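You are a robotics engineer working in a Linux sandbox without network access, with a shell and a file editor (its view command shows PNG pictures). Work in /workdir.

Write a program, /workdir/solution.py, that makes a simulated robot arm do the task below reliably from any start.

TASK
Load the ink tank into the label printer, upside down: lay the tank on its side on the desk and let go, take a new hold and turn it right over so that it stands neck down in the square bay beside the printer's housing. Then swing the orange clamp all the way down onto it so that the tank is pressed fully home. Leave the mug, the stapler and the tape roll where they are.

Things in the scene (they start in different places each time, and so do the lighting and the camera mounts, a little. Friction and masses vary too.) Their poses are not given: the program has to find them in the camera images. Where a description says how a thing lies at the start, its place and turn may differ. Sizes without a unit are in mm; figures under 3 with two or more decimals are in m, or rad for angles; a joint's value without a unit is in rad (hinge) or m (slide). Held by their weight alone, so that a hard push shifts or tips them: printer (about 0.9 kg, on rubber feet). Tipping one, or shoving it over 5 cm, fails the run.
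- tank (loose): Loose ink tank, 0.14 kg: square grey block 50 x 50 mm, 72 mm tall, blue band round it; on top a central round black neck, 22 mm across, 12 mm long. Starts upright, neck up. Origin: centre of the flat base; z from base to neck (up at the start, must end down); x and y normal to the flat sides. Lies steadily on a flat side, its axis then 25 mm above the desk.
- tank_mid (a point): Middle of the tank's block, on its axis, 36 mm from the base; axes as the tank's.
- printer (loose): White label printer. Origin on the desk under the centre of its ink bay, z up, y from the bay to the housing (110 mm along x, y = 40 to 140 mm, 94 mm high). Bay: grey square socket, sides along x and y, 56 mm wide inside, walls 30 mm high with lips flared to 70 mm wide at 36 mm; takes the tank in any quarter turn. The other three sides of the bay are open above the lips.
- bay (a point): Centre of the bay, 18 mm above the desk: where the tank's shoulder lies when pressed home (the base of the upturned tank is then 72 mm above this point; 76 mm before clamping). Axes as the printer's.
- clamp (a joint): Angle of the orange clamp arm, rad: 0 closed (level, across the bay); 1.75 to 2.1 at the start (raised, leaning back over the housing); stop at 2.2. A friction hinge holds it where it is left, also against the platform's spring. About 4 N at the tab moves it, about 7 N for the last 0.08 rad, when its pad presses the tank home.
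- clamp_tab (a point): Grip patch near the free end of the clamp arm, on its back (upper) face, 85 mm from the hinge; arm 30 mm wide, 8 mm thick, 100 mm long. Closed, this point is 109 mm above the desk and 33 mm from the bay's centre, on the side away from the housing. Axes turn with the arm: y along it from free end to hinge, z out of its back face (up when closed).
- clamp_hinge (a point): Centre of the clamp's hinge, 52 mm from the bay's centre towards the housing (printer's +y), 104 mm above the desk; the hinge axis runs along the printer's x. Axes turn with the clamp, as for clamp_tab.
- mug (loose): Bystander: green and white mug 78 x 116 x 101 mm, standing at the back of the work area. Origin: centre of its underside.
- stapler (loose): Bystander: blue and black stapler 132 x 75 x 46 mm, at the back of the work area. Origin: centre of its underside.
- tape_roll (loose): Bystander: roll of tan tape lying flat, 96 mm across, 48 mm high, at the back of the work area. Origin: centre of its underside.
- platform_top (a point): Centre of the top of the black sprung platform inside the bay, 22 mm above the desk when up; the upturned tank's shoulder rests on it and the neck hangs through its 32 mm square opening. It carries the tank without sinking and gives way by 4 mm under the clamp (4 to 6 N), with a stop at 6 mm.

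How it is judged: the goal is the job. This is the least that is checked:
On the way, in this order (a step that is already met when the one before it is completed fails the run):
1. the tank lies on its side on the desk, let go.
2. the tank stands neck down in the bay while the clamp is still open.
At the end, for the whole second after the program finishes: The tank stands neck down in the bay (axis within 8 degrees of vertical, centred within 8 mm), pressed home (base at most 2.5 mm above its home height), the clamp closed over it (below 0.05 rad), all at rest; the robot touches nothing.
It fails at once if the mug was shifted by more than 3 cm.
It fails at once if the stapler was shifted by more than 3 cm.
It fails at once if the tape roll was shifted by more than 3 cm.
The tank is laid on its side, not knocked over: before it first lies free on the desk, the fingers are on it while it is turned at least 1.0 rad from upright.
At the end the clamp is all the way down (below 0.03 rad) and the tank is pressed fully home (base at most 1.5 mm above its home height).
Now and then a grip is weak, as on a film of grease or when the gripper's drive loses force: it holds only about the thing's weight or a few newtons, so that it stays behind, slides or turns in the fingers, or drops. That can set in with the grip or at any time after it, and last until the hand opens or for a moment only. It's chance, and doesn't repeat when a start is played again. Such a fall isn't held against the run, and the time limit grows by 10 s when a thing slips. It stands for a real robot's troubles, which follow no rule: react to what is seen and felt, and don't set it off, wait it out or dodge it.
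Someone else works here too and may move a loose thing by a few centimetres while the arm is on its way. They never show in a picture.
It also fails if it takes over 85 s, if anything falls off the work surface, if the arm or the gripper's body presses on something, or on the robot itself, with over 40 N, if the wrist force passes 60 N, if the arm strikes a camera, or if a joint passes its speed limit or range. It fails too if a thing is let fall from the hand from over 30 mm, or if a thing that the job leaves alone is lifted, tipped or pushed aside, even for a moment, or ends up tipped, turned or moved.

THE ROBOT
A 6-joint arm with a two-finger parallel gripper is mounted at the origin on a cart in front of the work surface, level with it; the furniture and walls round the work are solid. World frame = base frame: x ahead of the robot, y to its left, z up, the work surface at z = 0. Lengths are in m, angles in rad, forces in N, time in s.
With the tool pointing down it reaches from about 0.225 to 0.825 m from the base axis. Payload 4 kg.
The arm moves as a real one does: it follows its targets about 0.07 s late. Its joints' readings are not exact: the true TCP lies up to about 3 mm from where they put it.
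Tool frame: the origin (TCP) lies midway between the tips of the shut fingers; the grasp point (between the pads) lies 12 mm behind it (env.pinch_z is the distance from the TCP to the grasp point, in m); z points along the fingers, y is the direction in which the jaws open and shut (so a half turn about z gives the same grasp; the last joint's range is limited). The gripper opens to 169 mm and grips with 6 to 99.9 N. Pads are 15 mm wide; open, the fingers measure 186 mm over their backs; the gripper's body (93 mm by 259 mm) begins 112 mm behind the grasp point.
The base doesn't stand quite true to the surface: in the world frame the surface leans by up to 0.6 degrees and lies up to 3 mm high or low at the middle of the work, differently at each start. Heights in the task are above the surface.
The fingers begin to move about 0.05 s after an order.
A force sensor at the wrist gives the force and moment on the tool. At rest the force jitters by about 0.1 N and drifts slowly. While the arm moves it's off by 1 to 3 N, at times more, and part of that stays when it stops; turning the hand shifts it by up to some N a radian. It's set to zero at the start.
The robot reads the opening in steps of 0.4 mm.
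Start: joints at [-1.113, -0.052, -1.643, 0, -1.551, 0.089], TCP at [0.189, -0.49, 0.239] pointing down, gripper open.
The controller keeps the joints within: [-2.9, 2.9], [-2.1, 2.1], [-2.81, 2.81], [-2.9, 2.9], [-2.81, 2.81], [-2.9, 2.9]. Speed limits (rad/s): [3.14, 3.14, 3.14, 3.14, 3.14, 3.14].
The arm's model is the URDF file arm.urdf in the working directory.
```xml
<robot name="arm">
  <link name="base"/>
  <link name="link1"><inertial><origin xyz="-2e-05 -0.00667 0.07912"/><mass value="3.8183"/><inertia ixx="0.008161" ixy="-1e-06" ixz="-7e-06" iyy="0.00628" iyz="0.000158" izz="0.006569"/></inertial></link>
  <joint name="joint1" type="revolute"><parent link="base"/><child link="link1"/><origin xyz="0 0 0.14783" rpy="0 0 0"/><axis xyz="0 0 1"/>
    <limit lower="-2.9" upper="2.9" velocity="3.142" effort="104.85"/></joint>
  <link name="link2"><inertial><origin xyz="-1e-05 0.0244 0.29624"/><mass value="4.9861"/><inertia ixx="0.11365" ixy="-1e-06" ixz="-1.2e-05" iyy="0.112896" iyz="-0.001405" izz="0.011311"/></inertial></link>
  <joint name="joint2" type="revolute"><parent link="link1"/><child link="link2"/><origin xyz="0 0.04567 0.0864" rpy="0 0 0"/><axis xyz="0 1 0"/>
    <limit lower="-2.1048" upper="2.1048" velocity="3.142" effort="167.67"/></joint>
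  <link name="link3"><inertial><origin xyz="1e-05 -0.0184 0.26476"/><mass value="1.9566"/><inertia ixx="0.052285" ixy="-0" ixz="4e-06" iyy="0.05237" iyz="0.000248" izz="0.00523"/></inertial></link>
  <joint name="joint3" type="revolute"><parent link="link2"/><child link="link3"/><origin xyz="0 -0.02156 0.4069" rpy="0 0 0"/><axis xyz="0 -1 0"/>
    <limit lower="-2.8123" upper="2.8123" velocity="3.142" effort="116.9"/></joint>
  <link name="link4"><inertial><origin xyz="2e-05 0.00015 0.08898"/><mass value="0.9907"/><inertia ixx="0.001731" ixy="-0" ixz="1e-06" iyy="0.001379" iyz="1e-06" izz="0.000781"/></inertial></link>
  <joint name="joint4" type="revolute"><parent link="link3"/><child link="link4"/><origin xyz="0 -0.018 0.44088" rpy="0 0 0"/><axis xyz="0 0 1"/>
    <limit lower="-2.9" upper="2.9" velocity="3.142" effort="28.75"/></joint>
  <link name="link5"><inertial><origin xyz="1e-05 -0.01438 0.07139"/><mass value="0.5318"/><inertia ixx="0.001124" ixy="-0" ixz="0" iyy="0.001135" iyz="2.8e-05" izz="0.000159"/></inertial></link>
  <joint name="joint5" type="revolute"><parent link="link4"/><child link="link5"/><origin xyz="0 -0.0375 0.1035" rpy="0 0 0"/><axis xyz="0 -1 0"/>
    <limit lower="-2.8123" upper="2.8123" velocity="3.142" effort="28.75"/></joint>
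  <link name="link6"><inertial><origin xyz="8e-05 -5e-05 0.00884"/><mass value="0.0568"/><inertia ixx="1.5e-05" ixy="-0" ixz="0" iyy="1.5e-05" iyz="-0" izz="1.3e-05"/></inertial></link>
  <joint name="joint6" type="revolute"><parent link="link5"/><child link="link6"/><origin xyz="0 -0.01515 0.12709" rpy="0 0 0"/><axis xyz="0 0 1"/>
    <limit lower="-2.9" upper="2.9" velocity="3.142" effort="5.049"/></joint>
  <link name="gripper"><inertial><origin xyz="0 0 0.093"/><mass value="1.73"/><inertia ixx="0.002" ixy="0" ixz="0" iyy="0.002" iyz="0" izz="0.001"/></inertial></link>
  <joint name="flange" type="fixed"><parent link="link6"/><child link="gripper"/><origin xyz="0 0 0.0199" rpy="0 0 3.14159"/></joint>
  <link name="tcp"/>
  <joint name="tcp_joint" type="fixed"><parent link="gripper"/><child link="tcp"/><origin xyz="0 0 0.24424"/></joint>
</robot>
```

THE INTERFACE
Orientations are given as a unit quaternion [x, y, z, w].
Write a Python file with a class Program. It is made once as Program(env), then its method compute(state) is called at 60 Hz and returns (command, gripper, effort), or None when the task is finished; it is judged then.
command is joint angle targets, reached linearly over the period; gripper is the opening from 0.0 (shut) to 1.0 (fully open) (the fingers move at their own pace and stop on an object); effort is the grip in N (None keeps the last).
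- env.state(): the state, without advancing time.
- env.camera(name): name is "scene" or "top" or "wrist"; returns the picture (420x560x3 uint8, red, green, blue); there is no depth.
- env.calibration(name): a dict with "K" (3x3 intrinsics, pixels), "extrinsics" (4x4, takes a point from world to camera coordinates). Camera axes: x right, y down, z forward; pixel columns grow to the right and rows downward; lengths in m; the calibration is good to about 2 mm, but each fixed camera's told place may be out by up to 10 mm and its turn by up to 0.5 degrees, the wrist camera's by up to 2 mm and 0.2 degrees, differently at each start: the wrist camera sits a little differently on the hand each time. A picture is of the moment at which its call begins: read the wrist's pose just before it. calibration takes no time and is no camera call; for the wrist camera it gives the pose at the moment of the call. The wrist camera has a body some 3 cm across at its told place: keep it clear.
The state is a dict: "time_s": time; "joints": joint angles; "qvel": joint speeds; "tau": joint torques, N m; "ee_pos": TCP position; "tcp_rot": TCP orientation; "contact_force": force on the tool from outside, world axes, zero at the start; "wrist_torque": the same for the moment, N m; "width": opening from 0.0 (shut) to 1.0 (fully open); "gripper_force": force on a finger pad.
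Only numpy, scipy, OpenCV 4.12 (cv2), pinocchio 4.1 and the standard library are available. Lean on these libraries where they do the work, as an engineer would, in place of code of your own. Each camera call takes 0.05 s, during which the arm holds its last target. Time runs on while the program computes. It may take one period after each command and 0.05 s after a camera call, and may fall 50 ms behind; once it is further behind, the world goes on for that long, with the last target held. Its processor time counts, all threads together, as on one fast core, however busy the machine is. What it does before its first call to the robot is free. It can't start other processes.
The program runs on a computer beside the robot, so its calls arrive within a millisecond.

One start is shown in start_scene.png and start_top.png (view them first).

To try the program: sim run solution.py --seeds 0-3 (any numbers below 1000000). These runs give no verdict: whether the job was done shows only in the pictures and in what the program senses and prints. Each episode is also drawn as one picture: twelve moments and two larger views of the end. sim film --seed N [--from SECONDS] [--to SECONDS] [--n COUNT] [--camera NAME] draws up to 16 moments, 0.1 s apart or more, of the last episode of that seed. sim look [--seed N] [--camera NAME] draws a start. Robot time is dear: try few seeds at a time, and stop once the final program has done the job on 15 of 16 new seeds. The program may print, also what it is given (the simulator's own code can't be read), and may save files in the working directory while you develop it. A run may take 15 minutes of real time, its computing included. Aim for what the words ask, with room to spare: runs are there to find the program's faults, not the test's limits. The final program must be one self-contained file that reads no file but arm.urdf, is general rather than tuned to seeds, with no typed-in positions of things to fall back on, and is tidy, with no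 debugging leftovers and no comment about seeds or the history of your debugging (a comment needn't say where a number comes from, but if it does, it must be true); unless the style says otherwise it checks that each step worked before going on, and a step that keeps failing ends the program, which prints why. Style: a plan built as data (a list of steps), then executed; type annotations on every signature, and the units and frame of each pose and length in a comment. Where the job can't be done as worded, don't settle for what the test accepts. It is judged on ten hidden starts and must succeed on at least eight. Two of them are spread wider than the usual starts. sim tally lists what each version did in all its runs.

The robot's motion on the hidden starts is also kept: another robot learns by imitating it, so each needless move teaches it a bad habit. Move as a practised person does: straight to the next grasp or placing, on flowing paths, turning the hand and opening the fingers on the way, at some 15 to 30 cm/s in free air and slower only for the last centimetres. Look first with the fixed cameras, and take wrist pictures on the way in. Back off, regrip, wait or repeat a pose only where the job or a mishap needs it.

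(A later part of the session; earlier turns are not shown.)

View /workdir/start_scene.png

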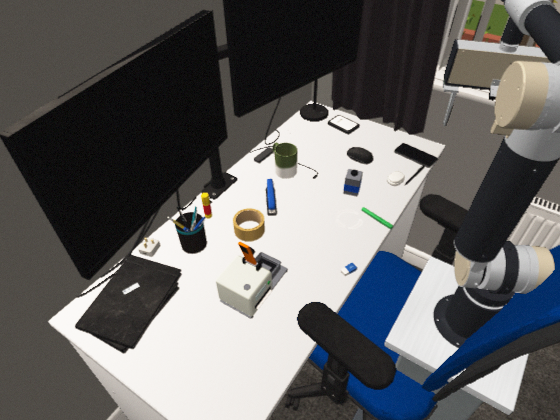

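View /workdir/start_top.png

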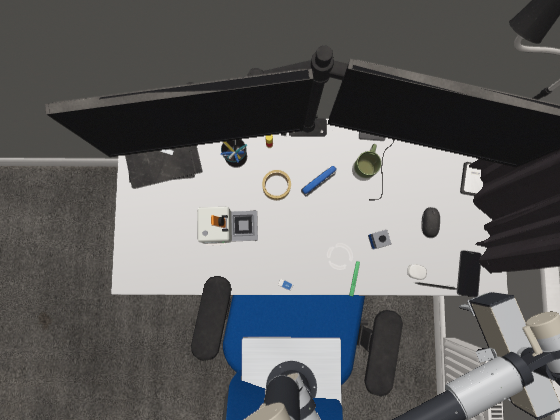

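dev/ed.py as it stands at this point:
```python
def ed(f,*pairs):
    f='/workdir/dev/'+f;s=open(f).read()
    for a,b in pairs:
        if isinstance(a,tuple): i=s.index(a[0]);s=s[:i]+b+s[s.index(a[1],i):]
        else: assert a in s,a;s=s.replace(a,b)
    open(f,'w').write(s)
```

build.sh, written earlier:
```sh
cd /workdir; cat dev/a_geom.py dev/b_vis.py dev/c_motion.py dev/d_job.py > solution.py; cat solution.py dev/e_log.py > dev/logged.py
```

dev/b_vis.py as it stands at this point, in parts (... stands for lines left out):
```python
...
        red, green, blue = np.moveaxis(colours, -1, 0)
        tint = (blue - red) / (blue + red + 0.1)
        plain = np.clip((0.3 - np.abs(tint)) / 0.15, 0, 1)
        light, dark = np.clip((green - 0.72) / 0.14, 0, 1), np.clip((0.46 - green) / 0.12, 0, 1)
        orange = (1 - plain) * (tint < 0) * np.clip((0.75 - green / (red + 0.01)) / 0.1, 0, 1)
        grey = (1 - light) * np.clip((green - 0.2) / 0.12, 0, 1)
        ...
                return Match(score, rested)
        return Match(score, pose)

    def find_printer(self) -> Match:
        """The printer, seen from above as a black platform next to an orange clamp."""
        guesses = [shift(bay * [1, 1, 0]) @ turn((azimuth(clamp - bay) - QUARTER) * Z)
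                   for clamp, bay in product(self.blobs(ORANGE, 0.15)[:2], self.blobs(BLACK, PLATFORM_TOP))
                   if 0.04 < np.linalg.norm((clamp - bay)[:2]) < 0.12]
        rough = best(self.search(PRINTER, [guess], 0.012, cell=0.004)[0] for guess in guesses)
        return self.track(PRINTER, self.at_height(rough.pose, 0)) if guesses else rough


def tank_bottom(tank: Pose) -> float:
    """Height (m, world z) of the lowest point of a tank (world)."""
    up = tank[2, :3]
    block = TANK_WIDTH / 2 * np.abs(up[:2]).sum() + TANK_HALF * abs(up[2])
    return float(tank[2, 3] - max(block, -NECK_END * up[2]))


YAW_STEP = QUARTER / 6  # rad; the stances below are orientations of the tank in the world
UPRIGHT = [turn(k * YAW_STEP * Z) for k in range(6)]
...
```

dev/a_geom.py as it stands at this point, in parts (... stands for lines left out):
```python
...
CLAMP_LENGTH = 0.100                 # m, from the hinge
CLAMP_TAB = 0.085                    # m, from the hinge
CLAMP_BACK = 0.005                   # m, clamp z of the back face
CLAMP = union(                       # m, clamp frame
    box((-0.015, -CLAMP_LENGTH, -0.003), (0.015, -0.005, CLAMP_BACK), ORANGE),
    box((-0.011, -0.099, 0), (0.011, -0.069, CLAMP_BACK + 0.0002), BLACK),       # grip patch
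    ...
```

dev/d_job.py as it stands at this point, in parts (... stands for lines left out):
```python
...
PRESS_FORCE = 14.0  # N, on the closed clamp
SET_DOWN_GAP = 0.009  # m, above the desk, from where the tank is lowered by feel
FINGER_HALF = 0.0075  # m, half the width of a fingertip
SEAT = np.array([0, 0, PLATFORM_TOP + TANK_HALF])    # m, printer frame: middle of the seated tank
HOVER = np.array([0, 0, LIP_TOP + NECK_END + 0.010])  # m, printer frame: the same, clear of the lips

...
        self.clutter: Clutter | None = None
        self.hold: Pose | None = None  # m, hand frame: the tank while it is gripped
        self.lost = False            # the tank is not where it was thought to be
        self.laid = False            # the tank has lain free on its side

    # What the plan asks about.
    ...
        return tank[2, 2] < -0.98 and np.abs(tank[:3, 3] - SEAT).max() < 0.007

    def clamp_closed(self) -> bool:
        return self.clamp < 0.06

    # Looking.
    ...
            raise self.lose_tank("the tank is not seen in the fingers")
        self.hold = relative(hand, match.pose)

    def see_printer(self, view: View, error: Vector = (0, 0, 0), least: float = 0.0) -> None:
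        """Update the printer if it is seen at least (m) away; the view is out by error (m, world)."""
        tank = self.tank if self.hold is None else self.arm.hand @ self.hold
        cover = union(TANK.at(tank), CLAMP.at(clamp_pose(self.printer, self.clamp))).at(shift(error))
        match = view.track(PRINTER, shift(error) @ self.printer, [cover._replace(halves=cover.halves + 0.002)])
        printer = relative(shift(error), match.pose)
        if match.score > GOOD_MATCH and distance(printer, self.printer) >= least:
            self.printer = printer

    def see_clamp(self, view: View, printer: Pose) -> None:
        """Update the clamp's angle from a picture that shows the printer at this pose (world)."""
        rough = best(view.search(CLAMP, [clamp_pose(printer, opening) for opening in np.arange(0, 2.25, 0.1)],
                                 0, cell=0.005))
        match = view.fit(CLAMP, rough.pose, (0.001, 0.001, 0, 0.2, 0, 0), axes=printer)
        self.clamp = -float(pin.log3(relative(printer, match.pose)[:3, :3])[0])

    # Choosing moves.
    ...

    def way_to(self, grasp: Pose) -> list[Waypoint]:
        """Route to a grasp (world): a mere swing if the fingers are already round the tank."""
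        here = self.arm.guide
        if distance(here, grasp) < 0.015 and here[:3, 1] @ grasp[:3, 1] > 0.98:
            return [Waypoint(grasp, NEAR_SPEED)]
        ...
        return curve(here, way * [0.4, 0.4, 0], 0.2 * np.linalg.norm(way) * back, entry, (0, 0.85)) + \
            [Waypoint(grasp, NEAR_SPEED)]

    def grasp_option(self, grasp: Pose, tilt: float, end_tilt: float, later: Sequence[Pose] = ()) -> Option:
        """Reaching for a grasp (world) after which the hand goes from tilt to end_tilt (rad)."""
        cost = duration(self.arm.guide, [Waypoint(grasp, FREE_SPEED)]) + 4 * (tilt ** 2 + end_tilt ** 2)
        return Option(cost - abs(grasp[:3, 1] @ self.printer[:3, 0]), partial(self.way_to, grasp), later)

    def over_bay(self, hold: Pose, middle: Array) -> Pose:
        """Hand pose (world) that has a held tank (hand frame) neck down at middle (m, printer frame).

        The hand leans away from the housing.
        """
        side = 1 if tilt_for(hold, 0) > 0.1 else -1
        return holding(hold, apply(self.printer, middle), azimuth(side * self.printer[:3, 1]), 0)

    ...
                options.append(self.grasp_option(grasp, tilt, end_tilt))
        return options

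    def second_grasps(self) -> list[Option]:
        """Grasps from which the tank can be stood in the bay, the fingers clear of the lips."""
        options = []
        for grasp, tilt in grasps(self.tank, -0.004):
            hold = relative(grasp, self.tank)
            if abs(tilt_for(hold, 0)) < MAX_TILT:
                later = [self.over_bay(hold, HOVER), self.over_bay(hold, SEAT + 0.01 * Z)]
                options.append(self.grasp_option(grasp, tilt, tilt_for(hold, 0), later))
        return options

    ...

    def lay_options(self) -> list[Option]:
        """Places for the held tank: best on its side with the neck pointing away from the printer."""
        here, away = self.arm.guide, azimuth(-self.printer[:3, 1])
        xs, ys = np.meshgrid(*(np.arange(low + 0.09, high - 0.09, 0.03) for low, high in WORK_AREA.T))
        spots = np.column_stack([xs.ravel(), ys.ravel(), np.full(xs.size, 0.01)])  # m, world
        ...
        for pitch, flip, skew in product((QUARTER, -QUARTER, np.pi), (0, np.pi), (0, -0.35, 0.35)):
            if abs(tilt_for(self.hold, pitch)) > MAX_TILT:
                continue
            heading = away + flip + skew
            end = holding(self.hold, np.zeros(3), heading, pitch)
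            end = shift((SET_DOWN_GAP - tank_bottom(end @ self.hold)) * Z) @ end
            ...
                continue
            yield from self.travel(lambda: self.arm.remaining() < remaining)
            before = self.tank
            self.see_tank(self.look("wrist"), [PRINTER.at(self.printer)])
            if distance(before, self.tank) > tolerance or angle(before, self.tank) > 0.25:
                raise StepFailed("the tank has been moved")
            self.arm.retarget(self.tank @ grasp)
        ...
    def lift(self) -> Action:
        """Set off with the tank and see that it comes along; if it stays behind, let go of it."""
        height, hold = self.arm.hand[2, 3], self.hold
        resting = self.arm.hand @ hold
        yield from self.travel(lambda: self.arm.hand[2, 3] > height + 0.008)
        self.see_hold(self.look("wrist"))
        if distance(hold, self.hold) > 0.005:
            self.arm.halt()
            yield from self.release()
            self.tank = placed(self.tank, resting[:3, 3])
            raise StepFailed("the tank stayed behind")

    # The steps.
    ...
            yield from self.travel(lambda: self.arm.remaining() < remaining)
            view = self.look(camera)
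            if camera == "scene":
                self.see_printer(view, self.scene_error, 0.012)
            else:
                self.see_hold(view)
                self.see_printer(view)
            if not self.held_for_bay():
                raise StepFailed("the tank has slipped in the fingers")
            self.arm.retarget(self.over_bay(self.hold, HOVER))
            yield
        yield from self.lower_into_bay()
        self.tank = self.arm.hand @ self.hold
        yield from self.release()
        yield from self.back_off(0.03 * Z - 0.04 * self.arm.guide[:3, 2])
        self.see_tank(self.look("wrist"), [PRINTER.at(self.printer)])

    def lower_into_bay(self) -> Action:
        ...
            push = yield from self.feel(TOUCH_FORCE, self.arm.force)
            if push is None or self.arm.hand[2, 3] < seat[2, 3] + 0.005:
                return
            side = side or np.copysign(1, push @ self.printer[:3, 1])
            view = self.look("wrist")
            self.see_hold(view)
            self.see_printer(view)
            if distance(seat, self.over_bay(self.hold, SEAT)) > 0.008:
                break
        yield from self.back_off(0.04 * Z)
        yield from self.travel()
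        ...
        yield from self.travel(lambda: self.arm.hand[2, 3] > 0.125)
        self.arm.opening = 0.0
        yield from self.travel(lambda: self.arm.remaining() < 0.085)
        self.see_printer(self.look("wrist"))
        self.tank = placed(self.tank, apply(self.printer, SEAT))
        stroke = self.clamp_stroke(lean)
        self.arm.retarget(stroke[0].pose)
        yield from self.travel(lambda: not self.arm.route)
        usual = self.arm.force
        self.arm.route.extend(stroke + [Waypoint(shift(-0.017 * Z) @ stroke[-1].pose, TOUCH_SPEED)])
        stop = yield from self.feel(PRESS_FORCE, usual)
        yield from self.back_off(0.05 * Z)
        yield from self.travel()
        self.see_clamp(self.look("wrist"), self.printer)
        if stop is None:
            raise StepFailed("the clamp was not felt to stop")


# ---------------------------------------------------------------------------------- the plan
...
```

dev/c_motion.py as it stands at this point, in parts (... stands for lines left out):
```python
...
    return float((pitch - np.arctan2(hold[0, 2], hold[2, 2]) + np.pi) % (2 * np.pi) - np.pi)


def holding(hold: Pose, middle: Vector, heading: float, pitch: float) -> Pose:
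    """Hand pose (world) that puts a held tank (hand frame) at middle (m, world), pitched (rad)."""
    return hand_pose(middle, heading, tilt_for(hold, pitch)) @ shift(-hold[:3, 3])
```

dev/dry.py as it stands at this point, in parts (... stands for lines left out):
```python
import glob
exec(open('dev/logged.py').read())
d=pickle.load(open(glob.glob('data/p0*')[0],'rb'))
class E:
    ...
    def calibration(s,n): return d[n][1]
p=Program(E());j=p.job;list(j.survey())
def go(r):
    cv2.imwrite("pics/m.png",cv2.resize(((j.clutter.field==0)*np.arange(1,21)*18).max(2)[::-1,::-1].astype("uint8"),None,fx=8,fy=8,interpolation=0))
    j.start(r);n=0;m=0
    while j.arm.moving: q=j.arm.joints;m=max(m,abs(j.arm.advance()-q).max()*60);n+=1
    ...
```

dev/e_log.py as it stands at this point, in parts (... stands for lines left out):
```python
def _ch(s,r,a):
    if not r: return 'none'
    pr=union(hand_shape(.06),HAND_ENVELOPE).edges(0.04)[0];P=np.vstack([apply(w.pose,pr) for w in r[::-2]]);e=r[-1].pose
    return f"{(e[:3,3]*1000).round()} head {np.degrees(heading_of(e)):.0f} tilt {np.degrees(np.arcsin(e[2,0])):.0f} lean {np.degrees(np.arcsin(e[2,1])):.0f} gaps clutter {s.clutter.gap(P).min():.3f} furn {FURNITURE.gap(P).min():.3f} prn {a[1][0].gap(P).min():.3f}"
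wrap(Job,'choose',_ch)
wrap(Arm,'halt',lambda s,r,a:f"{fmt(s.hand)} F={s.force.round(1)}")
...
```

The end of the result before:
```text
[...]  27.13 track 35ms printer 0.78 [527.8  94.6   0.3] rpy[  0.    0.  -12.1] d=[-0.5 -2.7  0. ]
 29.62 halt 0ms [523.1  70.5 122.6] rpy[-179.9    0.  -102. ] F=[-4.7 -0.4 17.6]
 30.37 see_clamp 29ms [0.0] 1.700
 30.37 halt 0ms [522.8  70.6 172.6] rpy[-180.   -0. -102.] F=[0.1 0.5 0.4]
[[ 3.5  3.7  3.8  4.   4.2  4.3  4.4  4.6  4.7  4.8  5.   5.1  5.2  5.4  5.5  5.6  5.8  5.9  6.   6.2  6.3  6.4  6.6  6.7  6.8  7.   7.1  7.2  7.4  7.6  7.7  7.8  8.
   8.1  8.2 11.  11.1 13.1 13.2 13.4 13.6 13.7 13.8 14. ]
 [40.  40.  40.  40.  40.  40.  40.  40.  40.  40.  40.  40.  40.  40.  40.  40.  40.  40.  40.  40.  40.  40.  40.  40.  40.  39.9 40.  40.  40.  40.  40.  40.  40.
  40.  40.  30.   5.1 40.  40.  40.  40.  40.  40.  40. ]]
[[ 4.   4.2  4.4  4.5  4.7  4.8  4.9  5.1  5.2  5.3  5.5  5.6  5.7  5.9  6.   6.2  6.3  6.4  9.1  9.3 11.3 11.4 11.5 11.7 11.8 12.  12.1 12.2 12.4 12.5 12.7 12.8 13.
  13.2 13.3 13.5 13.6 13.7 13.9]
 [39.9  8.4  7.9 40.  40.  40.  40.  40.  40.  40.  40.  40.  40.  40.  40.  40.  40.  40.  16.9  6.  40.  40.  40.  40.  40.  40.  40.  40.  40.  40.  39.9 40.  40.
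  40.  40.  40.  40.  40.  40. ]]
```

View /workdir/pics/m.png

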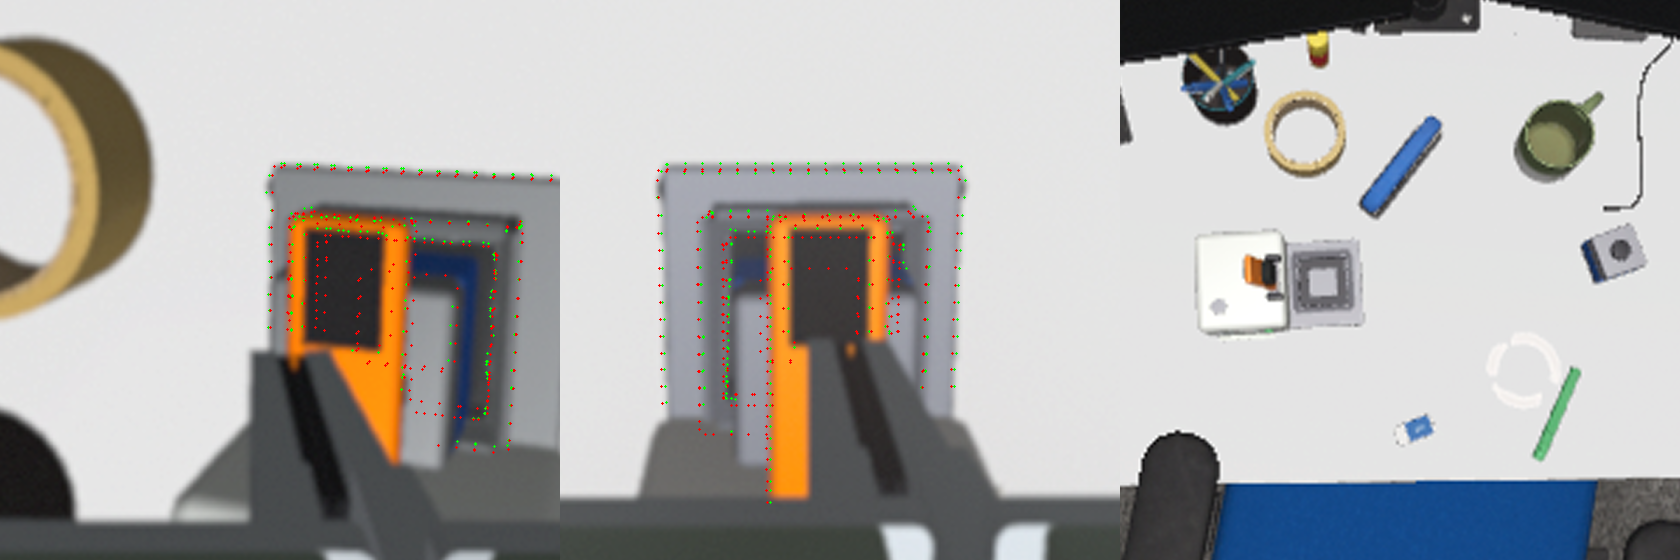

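```bash
cd /workdir/dev; python - <<'E'
from ed import ed
ed('b_vis.py',("np.clip((green - 0.72) / 0.14, 0, 1), np.clip((0.46 - green) / 0.12, 0, 1)","np.clip((green - 0.76) / 0.14, 0, 1), np.clip((0.65 - green) / 0.35, 0, 1)"),
(("    def find_printer(","def tank_bottom"),'''    def find_printer(self) -> Match:
        """The printer, turned any way round its raised orange clamp."""
        clamp = clamp_pose(np.eye(4), CLAMP_RAISED)
        middle = apply(clamp, -CLAMP_LENGTH / 2 * Y)  # m, printer frame
        whole = union(PRINTER, CLAMP.at(clamp)).at(shift(-HINGE))
        found = []
        for seed in self.blobs(ORANGE, middle[2])[:3]:
            guesses = [shift((*seed[:2], HINGE[2])) @ turn(k * YAW_STEP * Z) for k in range(24)]
            rough = self.at_height(self.search(whole, guesses, 0.05, cell=0.007)[0].pose, HINGE[2])
            found.append(self.track(PRINTER, rough @ shift(-HINGE)))
            if found[-1].score > GOOD_MATCH:
                break
        return best(found)


'''))
ed('a_geom.py',("CLAMP = union(","CLAMP_RAISED = 1.93                  # rad, middle of its range at the start\nCLAMP = union("))
ed('d_job.py',
("""        return self.tank_held() and self.laid and abs(tilt_for(self.hold, 0)) < MAX_TILT and \\
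            relative(self.hold, np.eye(4))[2, 3] < 0.003
""","        return self.tank_held() and self.laid and suits_bay(self.hold)\n"),
("        return self.clamp < 0.06","        return self.pressed and self.clamp < 0.15"),
("        self.laid = False  ","        self.pressed = False         # the clamp has been felt to stop at its closed height\n        self.laid = False  "),
("least: float = 0.0) -> None:","least: float = 0.0) -> bool:"),
('''the view is out by error (m, world)."""''','''returns whether it is seen.

        The view shows things displaced by error (m, world).
        """'''),
("            self.printer = printer\n","            self.printer = printer\n        return match.score > GOOD_MATCH\n"),
(("        rough = best(view.search(CLAMP","        self.clamp = -float"),'''        others = [PRINTER.at(printer)]
        guesses = [clamp_pose(printer, opening) for opening in np.arange(0, 2.25, 0.15)]
        match = best(view.fit(CLAMP, guess, (0.002, 0.002, 0, 0.1, 0, 0), others, printer)
                     for guess in (guesses[0], view.search(CLAMP, guesses, 0, others, 0.005)[0].pose))
'''),
(("        side = 1 if tilt_for","    def second_grasps"),'''        return holding(hold, apply(self.printer, middle + BAY_AIM), self.away(), 0)

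    def away(self) -> float:
        """Azimuth (rad) from the housing to the bay."""
        return azimuth(-self.printer[:3, 1])

    def first_grasps(self) -> list[Option]:
        """Grasps from which the tank can be laid on its side, neck away from the printer."""
        options = []
        for (grasp, tilt), pitch in product(grasps(self.tank, 0), (QUARTER, -QUARTER)):
            end_tilt = tilt_for(relative(grasp, self.tank), pitch)
            if abs(end_tilt) < MAX_TILT:
                flip = QUARTER - pitch
                swivel = abs(self.away() + flip - heading_of(grasp)) + flip
                options.append(self.grasp_option(grasp, tilt, end_tilt, swivel))
        return options

'''),
(("    def grasp_option(","    def over_bay"),'''    def grasp_option(self, grasp: Pose, tilt: float, end_tilt: float, swivel: float,
                     later: Sequence[Pose] = ()) -> Option:
        """Reaching for a grasp (world), after which the hand goes from tilt to end_tilt and swivels (rad)."""
        cost = duration(self.arm.guide, [Waypoint(grasp, FREE_SPEED)]) + 4 * (tilt ** 2 + end_tilt ** 2)
        return Option(cost + 0.7 * swivel, partial(self.way_to, grasp), later)

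'''),
("            if abs(tilt_for(hold, 0)) < MAX_TILT:\n","            if suits_bay(hold):\n                swivel = abs(self.away() - heading_of(grasp))\n"),
("tilt_for(hold, 0), later))","tilt_for(hold, 0), swivel, later))"),
("here, away = self.arm.guide, azimuth(-self.printer[:3, 1])","here = self.arm.guide"),("heading = away + flip","heading = self.away() + flip"),
("SEAT = np.array","BAY_AIM = 0.0022 * Y  # m, printer axes: touching the walls showed that the camera puts the bay this short\nSEAT = np.array"),
("            self.tank = placed(self.tank, resting[:3, 3])\n","            self.see_tank(self.look(\"wrist\"), [PRINTER.at(self.printer)])\n"),("        resting = self.arm.hand @ hold\n",""),
("""                self.see_printer(view, self.scene_error, 0.012)
            else:
                self.see_hold(view)
                self.see_printer(view)
""","""                sighted = self.see_printer(view, self.scene_error, 0.012)
            else:
                self.see_hold(view)
                sighted = self.see_printer(view)
"""),
("        yield from self.lower_into_bay()\n","        if not sighted:\n            raise StepFailed(\"the bay is not seen under the tank\")\n        yield from self.lower_into_bay()\n"),
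("""            if distance(seat, self.over_bay(self.hold, SEAT)) > 0.008:
""","""            if distance(self.arm.hand, self.over_bay(self.hold, SEAT)) < 0.005:
                return
            if distance(seat, self.over_bay(self.hold, SEAT)) > 0.008:
"""),
("            side = side or np.copysign(1, push @ self.printer[:3, 1])\n","            side = side or (-1 if push @ self.printer[:3, 1] < -1 else 1)\n"),
("""        stop = yield from self.feel(PRESS_FORCE, usual)
""","""        stop = yield from self.feel(PRESS_FORCE, usual)
        self.pressed = stop is not None and self.arm.hand[2, 3] < stroke[-1].pose[2, 3]
"""),
("""        if stop is None:
            raise StepFailed("the clamp was not felt to stop")
""",""),
("""        self.see_printer(self.look("wrist"))
        self.tank =""","""        desk = self.printer[2, 3]  # m, world z, better judged from close by
        self.see_printer(self.look("wrist"))
        self.printer[2, 3] = desk
        self.tank ="""))
ed('c_motion.py',("def holding(",'''def suits_bay(hold: Pose) -> bool:
    """Whether a held tank (hand frame) can go in with the bay in view and the fingers above the lips."""
    return -MAX_TILT < tilt_for(hold, 0) < 0.1 and np.linalg.inv(hold)[2, 3] < 0.003


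def holding('''))
E
cd ..; sh dev/build.sh; mkdir -p looks; for s in 3 4 6 $(seq 100 139); do for c in top scene; do f=$(sim look --seed $s --camera $c | sed 's/picture: //'); mv $f looks/${s}_$c.png; done; done
cat > dev/dry.py <<'E'
import glob,sys
exec(open('dev/logged.py').read())
d=pickle.load(open(glob.glob('data/p0*')[0],'rb'))
def align(n,img):
    g=lambda a:cv2.GaussianBlur(cv2.cvtColor(a,cv2.COLOR_RGB2GRAY),(0,0),1)
    sift=cv2.SIFT_create();k0,f0=sift.detectAndCompute(g(d[n][0]),None);k1,f1=sift.detectAndCompute(g(img),None)
    m=[a for a in cv2.BFMatcher(crossCheck=True).match(f0,f1) if np.hypot(*np.subtract(k0[a.queryIdx].pt,k1[a.trainIdx].pt))<25]
    K=np.array(d[n][1]['K']);E=np.array(d[n][1]['extrinsics'])
    def rays(p): r=np.c_[p,np.ones(len(p))]@np.linalg.inv(K).T;return r/np.linalg.norm(r,axis=1,keepdims=True)
    a=rays([k0[x.queryIdx].pt for x in m]);b=rays([k1[x.trainIdx].pt for x in m]);C=np.linalg.inv(E);w=a@C[:3,:3].T;P=C[:3,3]-w*(C[2,3]/w[:,2:]);ok=(P[:,0]>.27)&(P[:,0]<.9)&(abs(P[:,1])<.62)
    def res(x): q=apply(turn(x[:3])@shift(x[3:])@E,P[ok]);return np.r_[(q/np.linalg.norm(q,axis=1,keepdims=True)-b[ok]).ravel()*430,x[3:]*30]
    x=least_squares(res,least_squares(res,np.zeros(6),loss='soft_l1').x,loss='cauchy').x
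    return dict(K=K,extrinsics=turn(x[:3])@shift(x[3:])@E)
class E:
    pinch_z=.0115
    def __init__(s,k): s.i={n:cv2.imread(f'looks/{k}_{n}.png')[...,::-1].copy() for n in('top','scene')};s.c={n:align(n,s.i[n]) for n in s.i}
    def state(s): return d['st']
    def camera(s,n): return s.i[n]
    def calibration(s,n): return s.c[n]
I=[]
for k in sys.argv[1:] or [3,4,6,*range(100,140)]:
    e=E(k);j=Program(e).job;out=''
    def go(r):
        global out
        j.start(r);n=0;m=0;t=LOG['text'][-1].split('[')[1].replace('gaps clutter','c').replace('furn','f').replace('prn','p').replace('head ','h').replace('tilt ','t').replace('lean ','l').replace('0.0','').replace('. ',' ')
        while j.arm.moving: q=j.arm.joints;m=max(m,abs(j.arm.advance()-q).max()*60);n+=1
        out+=f' | {" ".join(t.split())} {n/60:.1f}s'
    try:
        list(j.survey());out=' '.join(l.split('ms ')[1].replace('printer ','P').replace('tank ','T')[:5] for l in LOG['text'][:-1])+f' {j.clamp:.2f}'
        H=((j.clutter.field==0)*np.arange(1,21)*18).max(2)[::-1,::-1].astype('uint8');v=View(e.i['top'],e.c['top'],TANK)
        g=np.stack(np.meshgrid(np.linspace(.8,.3,126),np.linspace(.45,-.5,238),[.03],indexing='ij'),-1)[:,:,0]
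        I.append(np.vstack([np.clip(v.colours(g-j.scene_error)[...,::-1]*230,0,255).astype('uint8'),cv2.cvtColor(cv2.resize(H,(238,126),interpolation=0),cv2.COLOR_GRAY2BGR)]));cv2.putText(I[-1],str(k),(2,120),0,.5,(0,0,255))
        go(j.choose(j.first_grasps(),j.solids()));j.hold=relative(j.arm.guide,j.tank)
        go(j.choose(j.lay_options(),j.solids(),.085));j.arm.guide=shift(-.009*Z)@j.arm.guide;j.tank=j.arm.guide@j.hold;j.hold=None
        go(j.choose(j.second_grasps(),j.solids()));j.hold=relative(j.arm.guide,j.tank)
        next(j.load_tank());r=list(j.arm.route);j.arm.route.clear();go(r);j.hold=None
        j.arm.route.append(Waypoint(shift(-.03*j.arm.guide[:3,2])@j.arm.guide,1))
        while j.arm.moving: j.arm.advance()
        next(j.close_clamp());r=list(j.arm.route);j.arm.route.clear();go(r)
    except StepFailed as f: out+=f' FAILED {f} {LOG["text"] if not out else ""}'
    _print(k,out)
I+=[0*I[0]]*(-len(I)%8);cv2.imwrite('pics/m.png',np.vstack([np.hstack(I[i:i+8]) for i in range(0,len(I),8)]))
E
OMP_NUM_THREADS=1 python dev/dry.py
```

View /workdir/pics/m.png

```text
3  FAILED the top camera does not show both the printer and the tank ['  0.00 track 83ms printer 0.69 [526.4  75.8   0. ] rpy[ 0.  -0.   1.8] d=[-3.   2.8 -0. ]', '  0.00 track 70ms printer 0.45 [865.8 -66.    0. ] rpy[ 0. -0. 17.] d=[ 11.8 -62.7  -0. ]', '  0.00 find_tank 122ms 0.86 [ 548.8 -260.7   36.1] rpy[ 0.  -0.  17.5]']
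4 P0.80 0.88  P0.85 T0.89 1.94 | 610 -170 36.] h-60 t45 l0 c 30 f 81 p 98 3.3s | 450 -110 34.] h-82 t-45 l0 c 30 f 87 p 98 2.0s | 449 -106 25.] h-82 t45 l0 c 54 f 0.141 p 50 1.9s | 528 101 98.] h-102 t-45 l0 c 54 f 0.114 p 23 2.1s | 554 216 181.] h-102 t0 l0 c 1.000 f 35 p 24 1.6s
6  FAILED the top camera does not show both the printer and the tank ['  0.00 track 76ms printer 0.70 [598.  128.1   0. ] rpy[ 0.   0.  -5.3] d=[-1.9 -4.5 -0. ]', '  0.00 track 80ms printer 0.70 [598.1 128.1   0. ] rpy[ 0.   0.  -5.2] d=[-5.  -9.3 -0. ]', '  0.00 find_tank 118ms 0.56 [329.6 225.8  36. ] rpy[ 0.   0.  -1.3]']
100  FAILED the top camera does not show both the printer and the tank ['  0.00 find_tank 121ms 0.75 [ 605.2 -275.6   36. ] rpy[ 0.  -0.   4.9]']
101 P0.85 0.89  P0.79 T0.83 1.83 | 543 -155 36.] h40 t45 l-0 c 37 f 84 p 0.199 3.2s | 420 -110 34.] h-88 t-45 l0 c 35 f 51 p 0.179 3.5s | 420 -106 25.] h-88 t38 l0 c 33 f 0.156 p 95 1.8s | 585 129 98.] h-88 t-52 l0 c 33 f 37 p 23 2.1s | 578 237 188.] h-88 t0 l-10 c 1.000 f 35 p 24 1.7s
102 P0.80 0.83  P0.83 T0.92 1.97 | 411 -205 36.] h-152 t38 l-0 c 39 f 35 p 0.109 2.9s | 450 -140 34.] h-96 t-52 l0 c 34 f 58 p 0.109 2.2s | 450 -136 25.] h-96 t45 l-0 c 37 f 0.142 p 41 2.0s | 415 90 98.] h-96 t-45 l0 c 37 f 90 p 23 2.0s | 428 209 179.] h-96 t0 l0 c 1.000 f 0.106 p 23 1.6s
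103 P0.75 0.91  P0.80 T0.87 2.03 | 422 -327 36.] h6 t45 l0 c 38 f 35 p 0.397 2.6s | 510 -200 34.] h-80 t-45 l0 c 35 f 30 p 0.353 3.0s | 509 -196 25.] h-80 t45 l0 c 35 f 0.152 p 0.200 1.9s | 432 227 98.] h-80 t-45 l0 c 35 f 40 p 23 2.2s | 411 350 175.] h-80 t0 l0 c 1.000 f 0.103 p 22 1.6s
104 P0.89 0.89  P0.83 T0.91 1.86 | 527 -168 36.] h-69 t45 l0 c 40 f 86 p 55 3.1s | 510 -170 34.] h-101 t-45 l0 c 40 f 61 p 55 2.0s | 511 -166 25.] h-101 t38 l0 c 38 f 0.113 p 91 1.8s | 433 77 98.] h-101 t-52 l0 c 38 f 0.106 p 23 2.0s | 455 185 185.] h-101 t0 l0 c 1.000 f 0.122 p 25 1.6s
105  FAILED the top camera does not show both the printer and the tank ['  0.00 track 71ms printer 0.60 [554.5 152.9   0. ] rpy[ 0.  -0.   0.6] d=[-0.4 12.1 -0. ]', '  0.00 track 74ms printer 0.39 [694.1  96.2   0. ] rpy[   0.     0.  -165.1] d=[-3.9 -4.1 -0. ]', '  0.00 track 75ms printer 0.60 [554.5 152.9   0. ] rpy[ 0.  -0.   0.8] d=[ 0.3 11.8 -0. ]', '  0.00 find_tank 114ms 0.51 [ 677.4 -250.3   36. ] rpy[ 0.  -0.  48.8]']
106 P0.91 0.94  P0.85 T0.94 2.08 | 582 -141 36.] h-97 t30 l0 c 57 f 30 p 0.184 3.4s | 480 -110 34.] h-92 t-60 l0 c 43 f 46 p 0.184 1.9s | 480 -106 25.] h-92 t30 l0 c 50 f 0.130 p 0.155 1.9s | 582 188 98.] h-92 t-60 l0 c 50 f 22 p 24 2.2s | 583 315 174.] h-92 t0 l-21 c 0.149 f 44 p 19 1.8s
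107 P0.84 0.86  P0.76 T0.88 1.90 | 601 -238 36.] h-28 t30 l0 c 32 f 69 p 0.278 3.0s | 450 -110 34.] h-84 t-60 l0 c 32 f 60 p 0.254 2.2s | 450 -106 25.] h-84 t45 l0 c 40 f 0.137 p 0.103 2.1s | 423 205 98.] h-84 t-45 l0 c 40 f 33 p 23 2.1s | 412 318 183.] h-84 t0 l0 c 1.000 f 0.107 p 24 1.6s
108 P0.84 0.95  P0.84 T0.92 1.82 | 417 -247 36.] h4 t45 l0 c 40 f 32 p 0.320 2.6s | 510 -170 34.] h-95 t-45 l0 c 40 f 32 p 0.281 3.1s | 510 -166 25.] h-95 t38 l0 c 39 f 0.122 p 0.184 1.8s | 470 208 98.] h-95 t-52 l0 c 39 f 74 p 23 2.1s | 478 315 187.] h-95 t0 l0 c 1.000 f 97 p 25 1.6s
109  FAILED the top camera does not show both the printer and the tank ['  0.00 track 84ms printer 0.71 [583.4 127.4  -0. ] rpy[ 0.   0.  -6.8] d=[-9.5 -1.8 -0. ]', '  0.00 track 82ms printer 0.71 [583.4 127.4   0. ] rpy[ 0.   0.  -6.8] d=[-7.9 -1.1 -0. ]', '  0.00 track 78ms printer 0.39 [749.3 -35.7   0. ] rpy[  0.    0.  -10.2] d=[ 2.9 -6.3 -0. ]', '  0.00 find_tank 124ms 0.77 [ 442.3 -257.9   36.1] rpy[ 0. -0. 73.]']
110 P0.91 0.95  P0.86 T0.96 1.83 | 504 -289 36.] h-32 t30 l0 c 64 f 73 p 0.354 2.6s | 510 -140 34.] h-111 t-60 l0 c 38 f 47 p 0.327 2.4s | 511 -136 25.] h-111 t38 l0 c 47 f 82 p 0.207 2.0s | 546 259 98.] h-91 t-52 l0 c 47 f 15 p 23 2.2s | 546 366 188.] h-91 t0 l-10 c 1.000 f 49 p 24 1.7s
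111 P0.92 0.93  P0.82 T0.90 2.00 | 407 -259 36.] h-123 t45 l0 c 46 f 87 p 0.253 2.7s | 510 -140 34.] h-106 t-45 l0 c 43 f 96 p 0.253 2.0s | 511 -136 25.] h-106 t38 l-0 c 43 f 0.104 p 0.162 1.8s | 467 207 98.] h-86 t-52 l0 c 43 f 71 p 23 2.1s | 459 328 177.] h-86 t0 l0 c 1.000 f 0.117 p 23 1.7s
112 P0.91 0.88  P0.84 T0.94 1.78 | 419 -94 36.] h-107 t45 l0 c 39 f 97 p 81 3.2s | 480 -50 34.] h-104 t-45 l0 c 39 f 0.111 p 81 1.9s | 481 -46 25.] h-104 t45 l0 c 49 f 58 p 32 1.9s | 560 164 98.] h-104 t-45 l0 c 49 f 55 p 23 2.0s | 581 265 191.] h-104 t-0 l-21 c 1.000 f 51 p 21 1.6s
113  FAILED the top camera does not show both the printer and the tank ['  0.00 track 75ms printer 0.56 [449.8 218.    0. ] rpy[ 0.  -0.   3.7] d=[ 4.6 16.2 -0. ]', '  0.00 track 77ms printer 0.50 [761.  176.7   0. ] rpy[  0.   -0.  124.7] d=[11.8 18.  -0. ]', '  0.00 track 74ms printer 0.56 [449.9 218.1  -0. ] rpy[ 0.  -0.   3.8] d=[-13.6   5.6  -0. ]', '  0.00 find_tank 126ms 0.54 [330.9 227.9  36. ] rpy[ 0.   0.  -0.7]']
114  FAILED the top camera does not show both the printer and the tank ['  0.00 track 91ms printer 0.67 [414.1 170.7   0. ] rpy[ 0.  -0.   5.4] d=[ 2.5 -6.2 -0. ]', '  0.00 track 83ms printer 0.67 [414.1 170.7   0. ] rpy[ 0.  -0.   5.5] d=[ 7.7 -5.6 -0. ]', '  0.00 track 82ms printer 0.39 [671.4  91.1   0. ] rpy[   0.     0.  -143.8] d=[ 1.5 -0.3 -0. ]', '  0.00 find_tank 130ms 0.72 [ 421.8 -150.6   36.1] rpy[ 0.  -0.  43.2]']
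115  FAILED the top camera does not show both the printer and the tank ['  0.00 track 76ms printer 0.42 [763.7 200.5   0. ] rpy[  0.   -0.  115.6] d=[32.7 59.1  0. ]', '  0.00 find_tank 127ms 0.90 [ 383.4 -246.2   36.1] rpy[ 0.  -0.  57.2]']
116  FAILED the top camera does not show both the printer and the tank ['  0.00 track 85ms printer 0.69 [470.7 144.4   0. ] rpy[ 0.  -0.  13.1] d=[ 0.1 -3.2  0. ]', '  0.00 find_tank 126ms 0.56 [329.5 233.7  36. ] rpy[ 0.  -0.   0.6]']
117 P0.93 0.90  P0.84 T0.90 1.90 | 616 -105 36.] h-83 t45 l0 c 33 f 28 p 0.108 3.6s | 480 -20 34.] h-94 t-45 l-0 c 33 f 32 p 0.108 1.9s | 480 -16 25.] h-94 t38 l-0 c 39 f 69 p 64 1.8s | 480 195 98.] h-94 t-52 l0 c 39 f 69 p 23 2.0s | 489 309 183.] h-94 t0 l0 c 1.000 f 88 p 24 1.6s
118 P0.91 0.90  P0.87 T0.90 1.92 | 563 -192 36.] h-78 t45 l0 c 31 f 81 p 0.224 3.2s | 480 -50 34.] h-99 t-45 l0 c 31 f 99 p 0.224 2.0s | 481 -46 25.] h-99 t38 l0 c 45 f 72 p 0.143 1.8s | 467 271 98.] h-99 t-52 l0 c 45 f 67 p 23 2.1s | 485 385 182.] h-99 t0 l0 c 1.000 f 81 p 24 1.7s
119  FAILED the top camera does not show both the printer and the tank ['  0.00 track 85ms printer 0.60 [571.8 220.9   0. ] rpy[  0.    0.  -10.4] d=[ 2.6  3.4 -0. ]', '  0.00 track 85ms printer 0.60 [571.8 220.9   0. ] rpy[  0.    0.  -10.5] d=[2.4 2.5 0. ]', '  0.00 track 82ms printer 0.40 [684.   56.9   0. ] rpy[  0.    0.  -34.5] d=[ 0.7  1.4 -0. ]', '  0.00 find_tank 128ms 0.73 [581.6 -93.9  36.1] rpy[ 0.  -0.  16.5]']
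120  FAILED the top camera does not show both the printer and the tank ['  0.00 track 80ms printer 0.54 [474.5  85.1  -0. ] rpy[ 0.  -0.   4.6] d=[ 0.5  7.9 -0. ]', '  0.00 track 80ms printer 0.55 [482.1  79.3   0. ] rpy[ 0.  -0.  15.9] d=[-7.6  2.6  0. ]', '  0.00 track 76ms printer 0.39 [653.3  89.8  -0. ] rpy[   0.     0.  -143.1] d=[-2.9  0.3 -0. ]', '  0.00 find_tank 127ms 0.48 [ 716.9 -221.7   36. ] rpy[ 0.  -0.  81.2]']
121 P0.83 0.83  P0.81 T0.93 1.93 | 468 -113 36.] h-106 t45 l-0 c 31 f 92 p 87 3.2s | 480 -80 34.] h-88 t-45 l0 c 31 f 0.110 p 87 2.0s | 480 -76 25.] h-88 t45 l0 c 41 f 90 p 47 1.9s | 454 157 98.] h-88 t-45 l0 c 41 f 64 p 23 2.0s | 450 273 181.] h-88 t0 l0 c 1.000 f 0.116 p 24 1.6s
122  FAILED the top camera does not show both the printer and the tank ['  0.00 find_tank 119ms 0.51 [333.4 229.   36. ] rpy[ 0.  -0.  11.6]']
123 P0.92 0.95  P0.85 T0.94 1.82 | 502 -183 36.] h-69 t30 l0 c 36 f 80 p 0.117 3.0s | 390 -110 34.] h-80 t-60 l0 c 33 f 32 p 0.117 1.9s | 389 -106 25.] h-80 t38 l-0 c 36 f 0.149 p 69 2.0s | 569 84 98.] h-100 t-52 l0 c 36 f 80 p 23 2.2s | 586 190 189.] h-100 t0 l-10 c 1.000 f 30 p 24 1.7s
124 P0.81 0.88  P0.81 T0.85 1.97 | 635 -169 36.] h-68 t45 l0 c 30 f 51 p 0.214 3.4s | 510 10 34.] h-84 t-45 l0 c 30 f 46 p 0.177 2.0s | 510 14 25.] h-84 t45 l0 c 44 f 61 p 50 1.9s | 443 242 98.] h-84 t-45 l0 c 44 f 49 p 23 2.0s | 430 361 179.] h-84 t0 l0 c 1.000 f 0.115 p 23 1.6s
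125  FAILED the top camera does not show both the printer and the tank ['  0.00 find_tank 125ms 0.55 [330.8 227.   36. ] rpy[ 0.   0.  -2.5]']
126 P0.88 0.89  P0.66 T0.89 1.79 | 603 -93 36.] h16 t52 l0 c 48 f 89 p 0.202 3.5s | 480 -20 34.] h-56 t-38 l0 c 38 f 62 p 0.189 3.0s FAILED no safe way was found 
127  FAILED the top camera does not show both the printer and the tank ['  0.00 track 26ms printer 0.78 [464.3 251.8   0. ] rpy[ 0. -0. 12.] d=[-4.9 -1.4 -0. ]', '  0.00 find_tank 122ms 0.55 [ 753.  -173.6   36. ] rpy[ 0.  -0.  36.8]']
128 P0.90 0.93  P0.80 T0.85 1.77 | 617 -225 36.] h-7 t60 l0 c 24 f 82 p 0.134 3.5s | 450 -140 34.] h67 t-30 l0 c 24 f 0.113 p 91 2.7s | 448 -144 25.] h67 t38 l0 c 53 f 55 p 0.171 1.5s | 523 92 98.] h-93 t-52 l0 c 53 f 55 p 23 3.8s | 527 195 190.] h-93 t0 l0 c 1.000 f 66 p 26 1.6s
129 P0.91 0.89  P0.69 T0.87 1.98 | 632 -236 36.] h26 t45 l0 c 42 f 72 p 0.161 3.0s | 480 -200 34.] h-79 t-45 l0 c 42 f 31 p 0.161 3.2s | 479 -196 25.] h-79 t45 l-0 c 30 f 0.127 p 42 1.9s | 478 29 98.] h-79 t-45 l0 c 30 f 0.123 p 23 2.0s | 455 147 178.] h-79 t0 l0 c 1.000 f 0.124 p 23 1.6s
130  FAILED the top camera does not show both the printer and the tank ['  0.00 track 80ms printer 0.67 [515.3 121.8  -0. ] rpy[ 0.   0.  -3.7] d=[-6.6 -1.8 -0. ]', '  0.00 track 72ms printer 0.40 [661.1 121.8   0. ] rpy[   0.     0.  -131.5] d=[ 0.   3.7 -0. ]', '  0.00 find_tank 127ms 0.51 [ 684.5 -209.2   36. ] rpy[ 0.  -0.  81.5]']
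131 P0.77 0.76  P0.84 T0.89 1.77 | 439 -63 36.] h-90 t45 l0 c 59 f 99 p 58 3.3s | 480 -80 34.] h-101 t-45 l0 c 54 f 94 p 58 1.9s | 481 -76 25.] h-101 t38 l0 c 38 f 94 p 71 1.8s | 541 146 98.] h-101 t-52 l0 c 38 f 79 p 23 2.0s | 559 246 191.] h-101 t0 l-10 c 1.000 f 49 p 24 1.6s
132 P0.92 0.93  P0.79 T0.88 2.01 | 428 -221 36.] h18 t45 l-0 c 32 f 41 p 0.357 2.8s | 450 -50 34.] h-80 t-45 l0 c 32 f 41 p 0.231 3.1s | 449 -46 25.] h-80 t38 l0 c 41 f 0.110 p 0.127 1.8s | 484 254 98.] h-80 t-52 l0 c 41 f 52 p 23 2.1s | 462 375 176.] h-80 t0 l0 c 1.000 f 98 p 23 1.7s
133 P0.85 0.87  P0.82 T0.85 1.93 | 535 -192 36.] h-95 t45 l0 c 31 f 78 p 0.112 3.1s | 480 -80 34.] h-88 t-45 l0 c 31 f 97 p 0.112 1.9s | 480 -76 25.] h-88 t30 l0 c 48 f 0.108 p 83 1.6s | 597 118 98.] h-88 t-60 l0 c 47 f 38 p 24 2.1s | 590 234 183.] h-88 t0 l-21 c 1.000 f 32 p 20 1.8s
134 P0.92 0.93  P0.82 T0.88 1.85 | 609 -248 36.] h-22 t30 l-0 c 23 f 68 p 0.328 3.0s | 480 -140 34.] h-82 t-60 l0 c 23 f 31 p 0.328 2.2s FAILED no safe way was found 
135 P0.58 P0.87 0.91  P0.75 T0.92 1.81 | 505 -255 36.] h-79 t45 l0 c 47 f 81 p 0.190 2.9s | 480 -50 34.] h-77 t-45 l0 c 47 f 0.111 p 0.169 1.9s | 479 -46 25.] h-77 t38 l0 c 38 f 0.114 p 75 1.8s | 432 175 98.] h-77 t-52 l0 c 38 f 43 p 23 2.0s | 407 279 188.] h-77 t0 l0 c 1.000 f 0.111 p 25 1.6s
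136 P0.75 0.83  P0.80 T0.85 2.06 | 482 -126 36.] h-96 t38 l0 c 40 f 88 p 52 3.2s | 450 -170 34.] h-113 t-52 l0 c 37 f 32 p 52 2.0s | 452 -166 25.] h-113 t38 l0 c 39 f 0.137 p 65 1.9s | 552 32 98.] h-93 t-52 l0 c 39 f 90 p 23 2.1s | 559 158 173.] h-93 t0 l0 c 1.000 f 39 p 22 1.7s
137  FAILED the top camera does not show both the printer and the tank ['  0.00 track 73ms printer 0.63 [542.4 242.4   0. ] rpy[ 0.  -0.   3.4] d=[-0.9 10.1 -0. ]', '  0.00 track 79ms printer 0.67 [543.  228.4   0. ] rpy[ 0. -0.  2.] d=[-0.9  0.5 -0. ]', '  0.00 track 73ms printer 0.40 [697.   74.7   0. ] rpy[   0.     0.  -161.8] d=[-4.4  1.1  0. ]', '  0.00 find_tank 114ms 0.89 [ 420.2 -254.    36.1] rpy[ 0.  -0.  43.8]']
138  FAILED the top camera does not show both the printer and the tank ['  0.00 find_tank 110ms 0.77 [ 471.  -218.3   36.1] rpy[ 0.  -0.  61.8]']
139 P0.75 0.84  P0.85 T0.92 2.05 | 579 -284 36.] h30 t45 l0 c 30 f 60 p 0.293 3.0s | 510 -140 34.] h-102 t-45 l0 c 30 f 66 p 0.184 3.5s | 511 -136 25.] h-102 t38 l0 c 33 f 0.108 p 95 1.8s | 409 120 98.] h-102 t-52 l0 c 33 f 60 p 23 2.0s | 436 242 174.] h-102 t0 l0 c 1.000 f 0.103 p 22 1.7s
```

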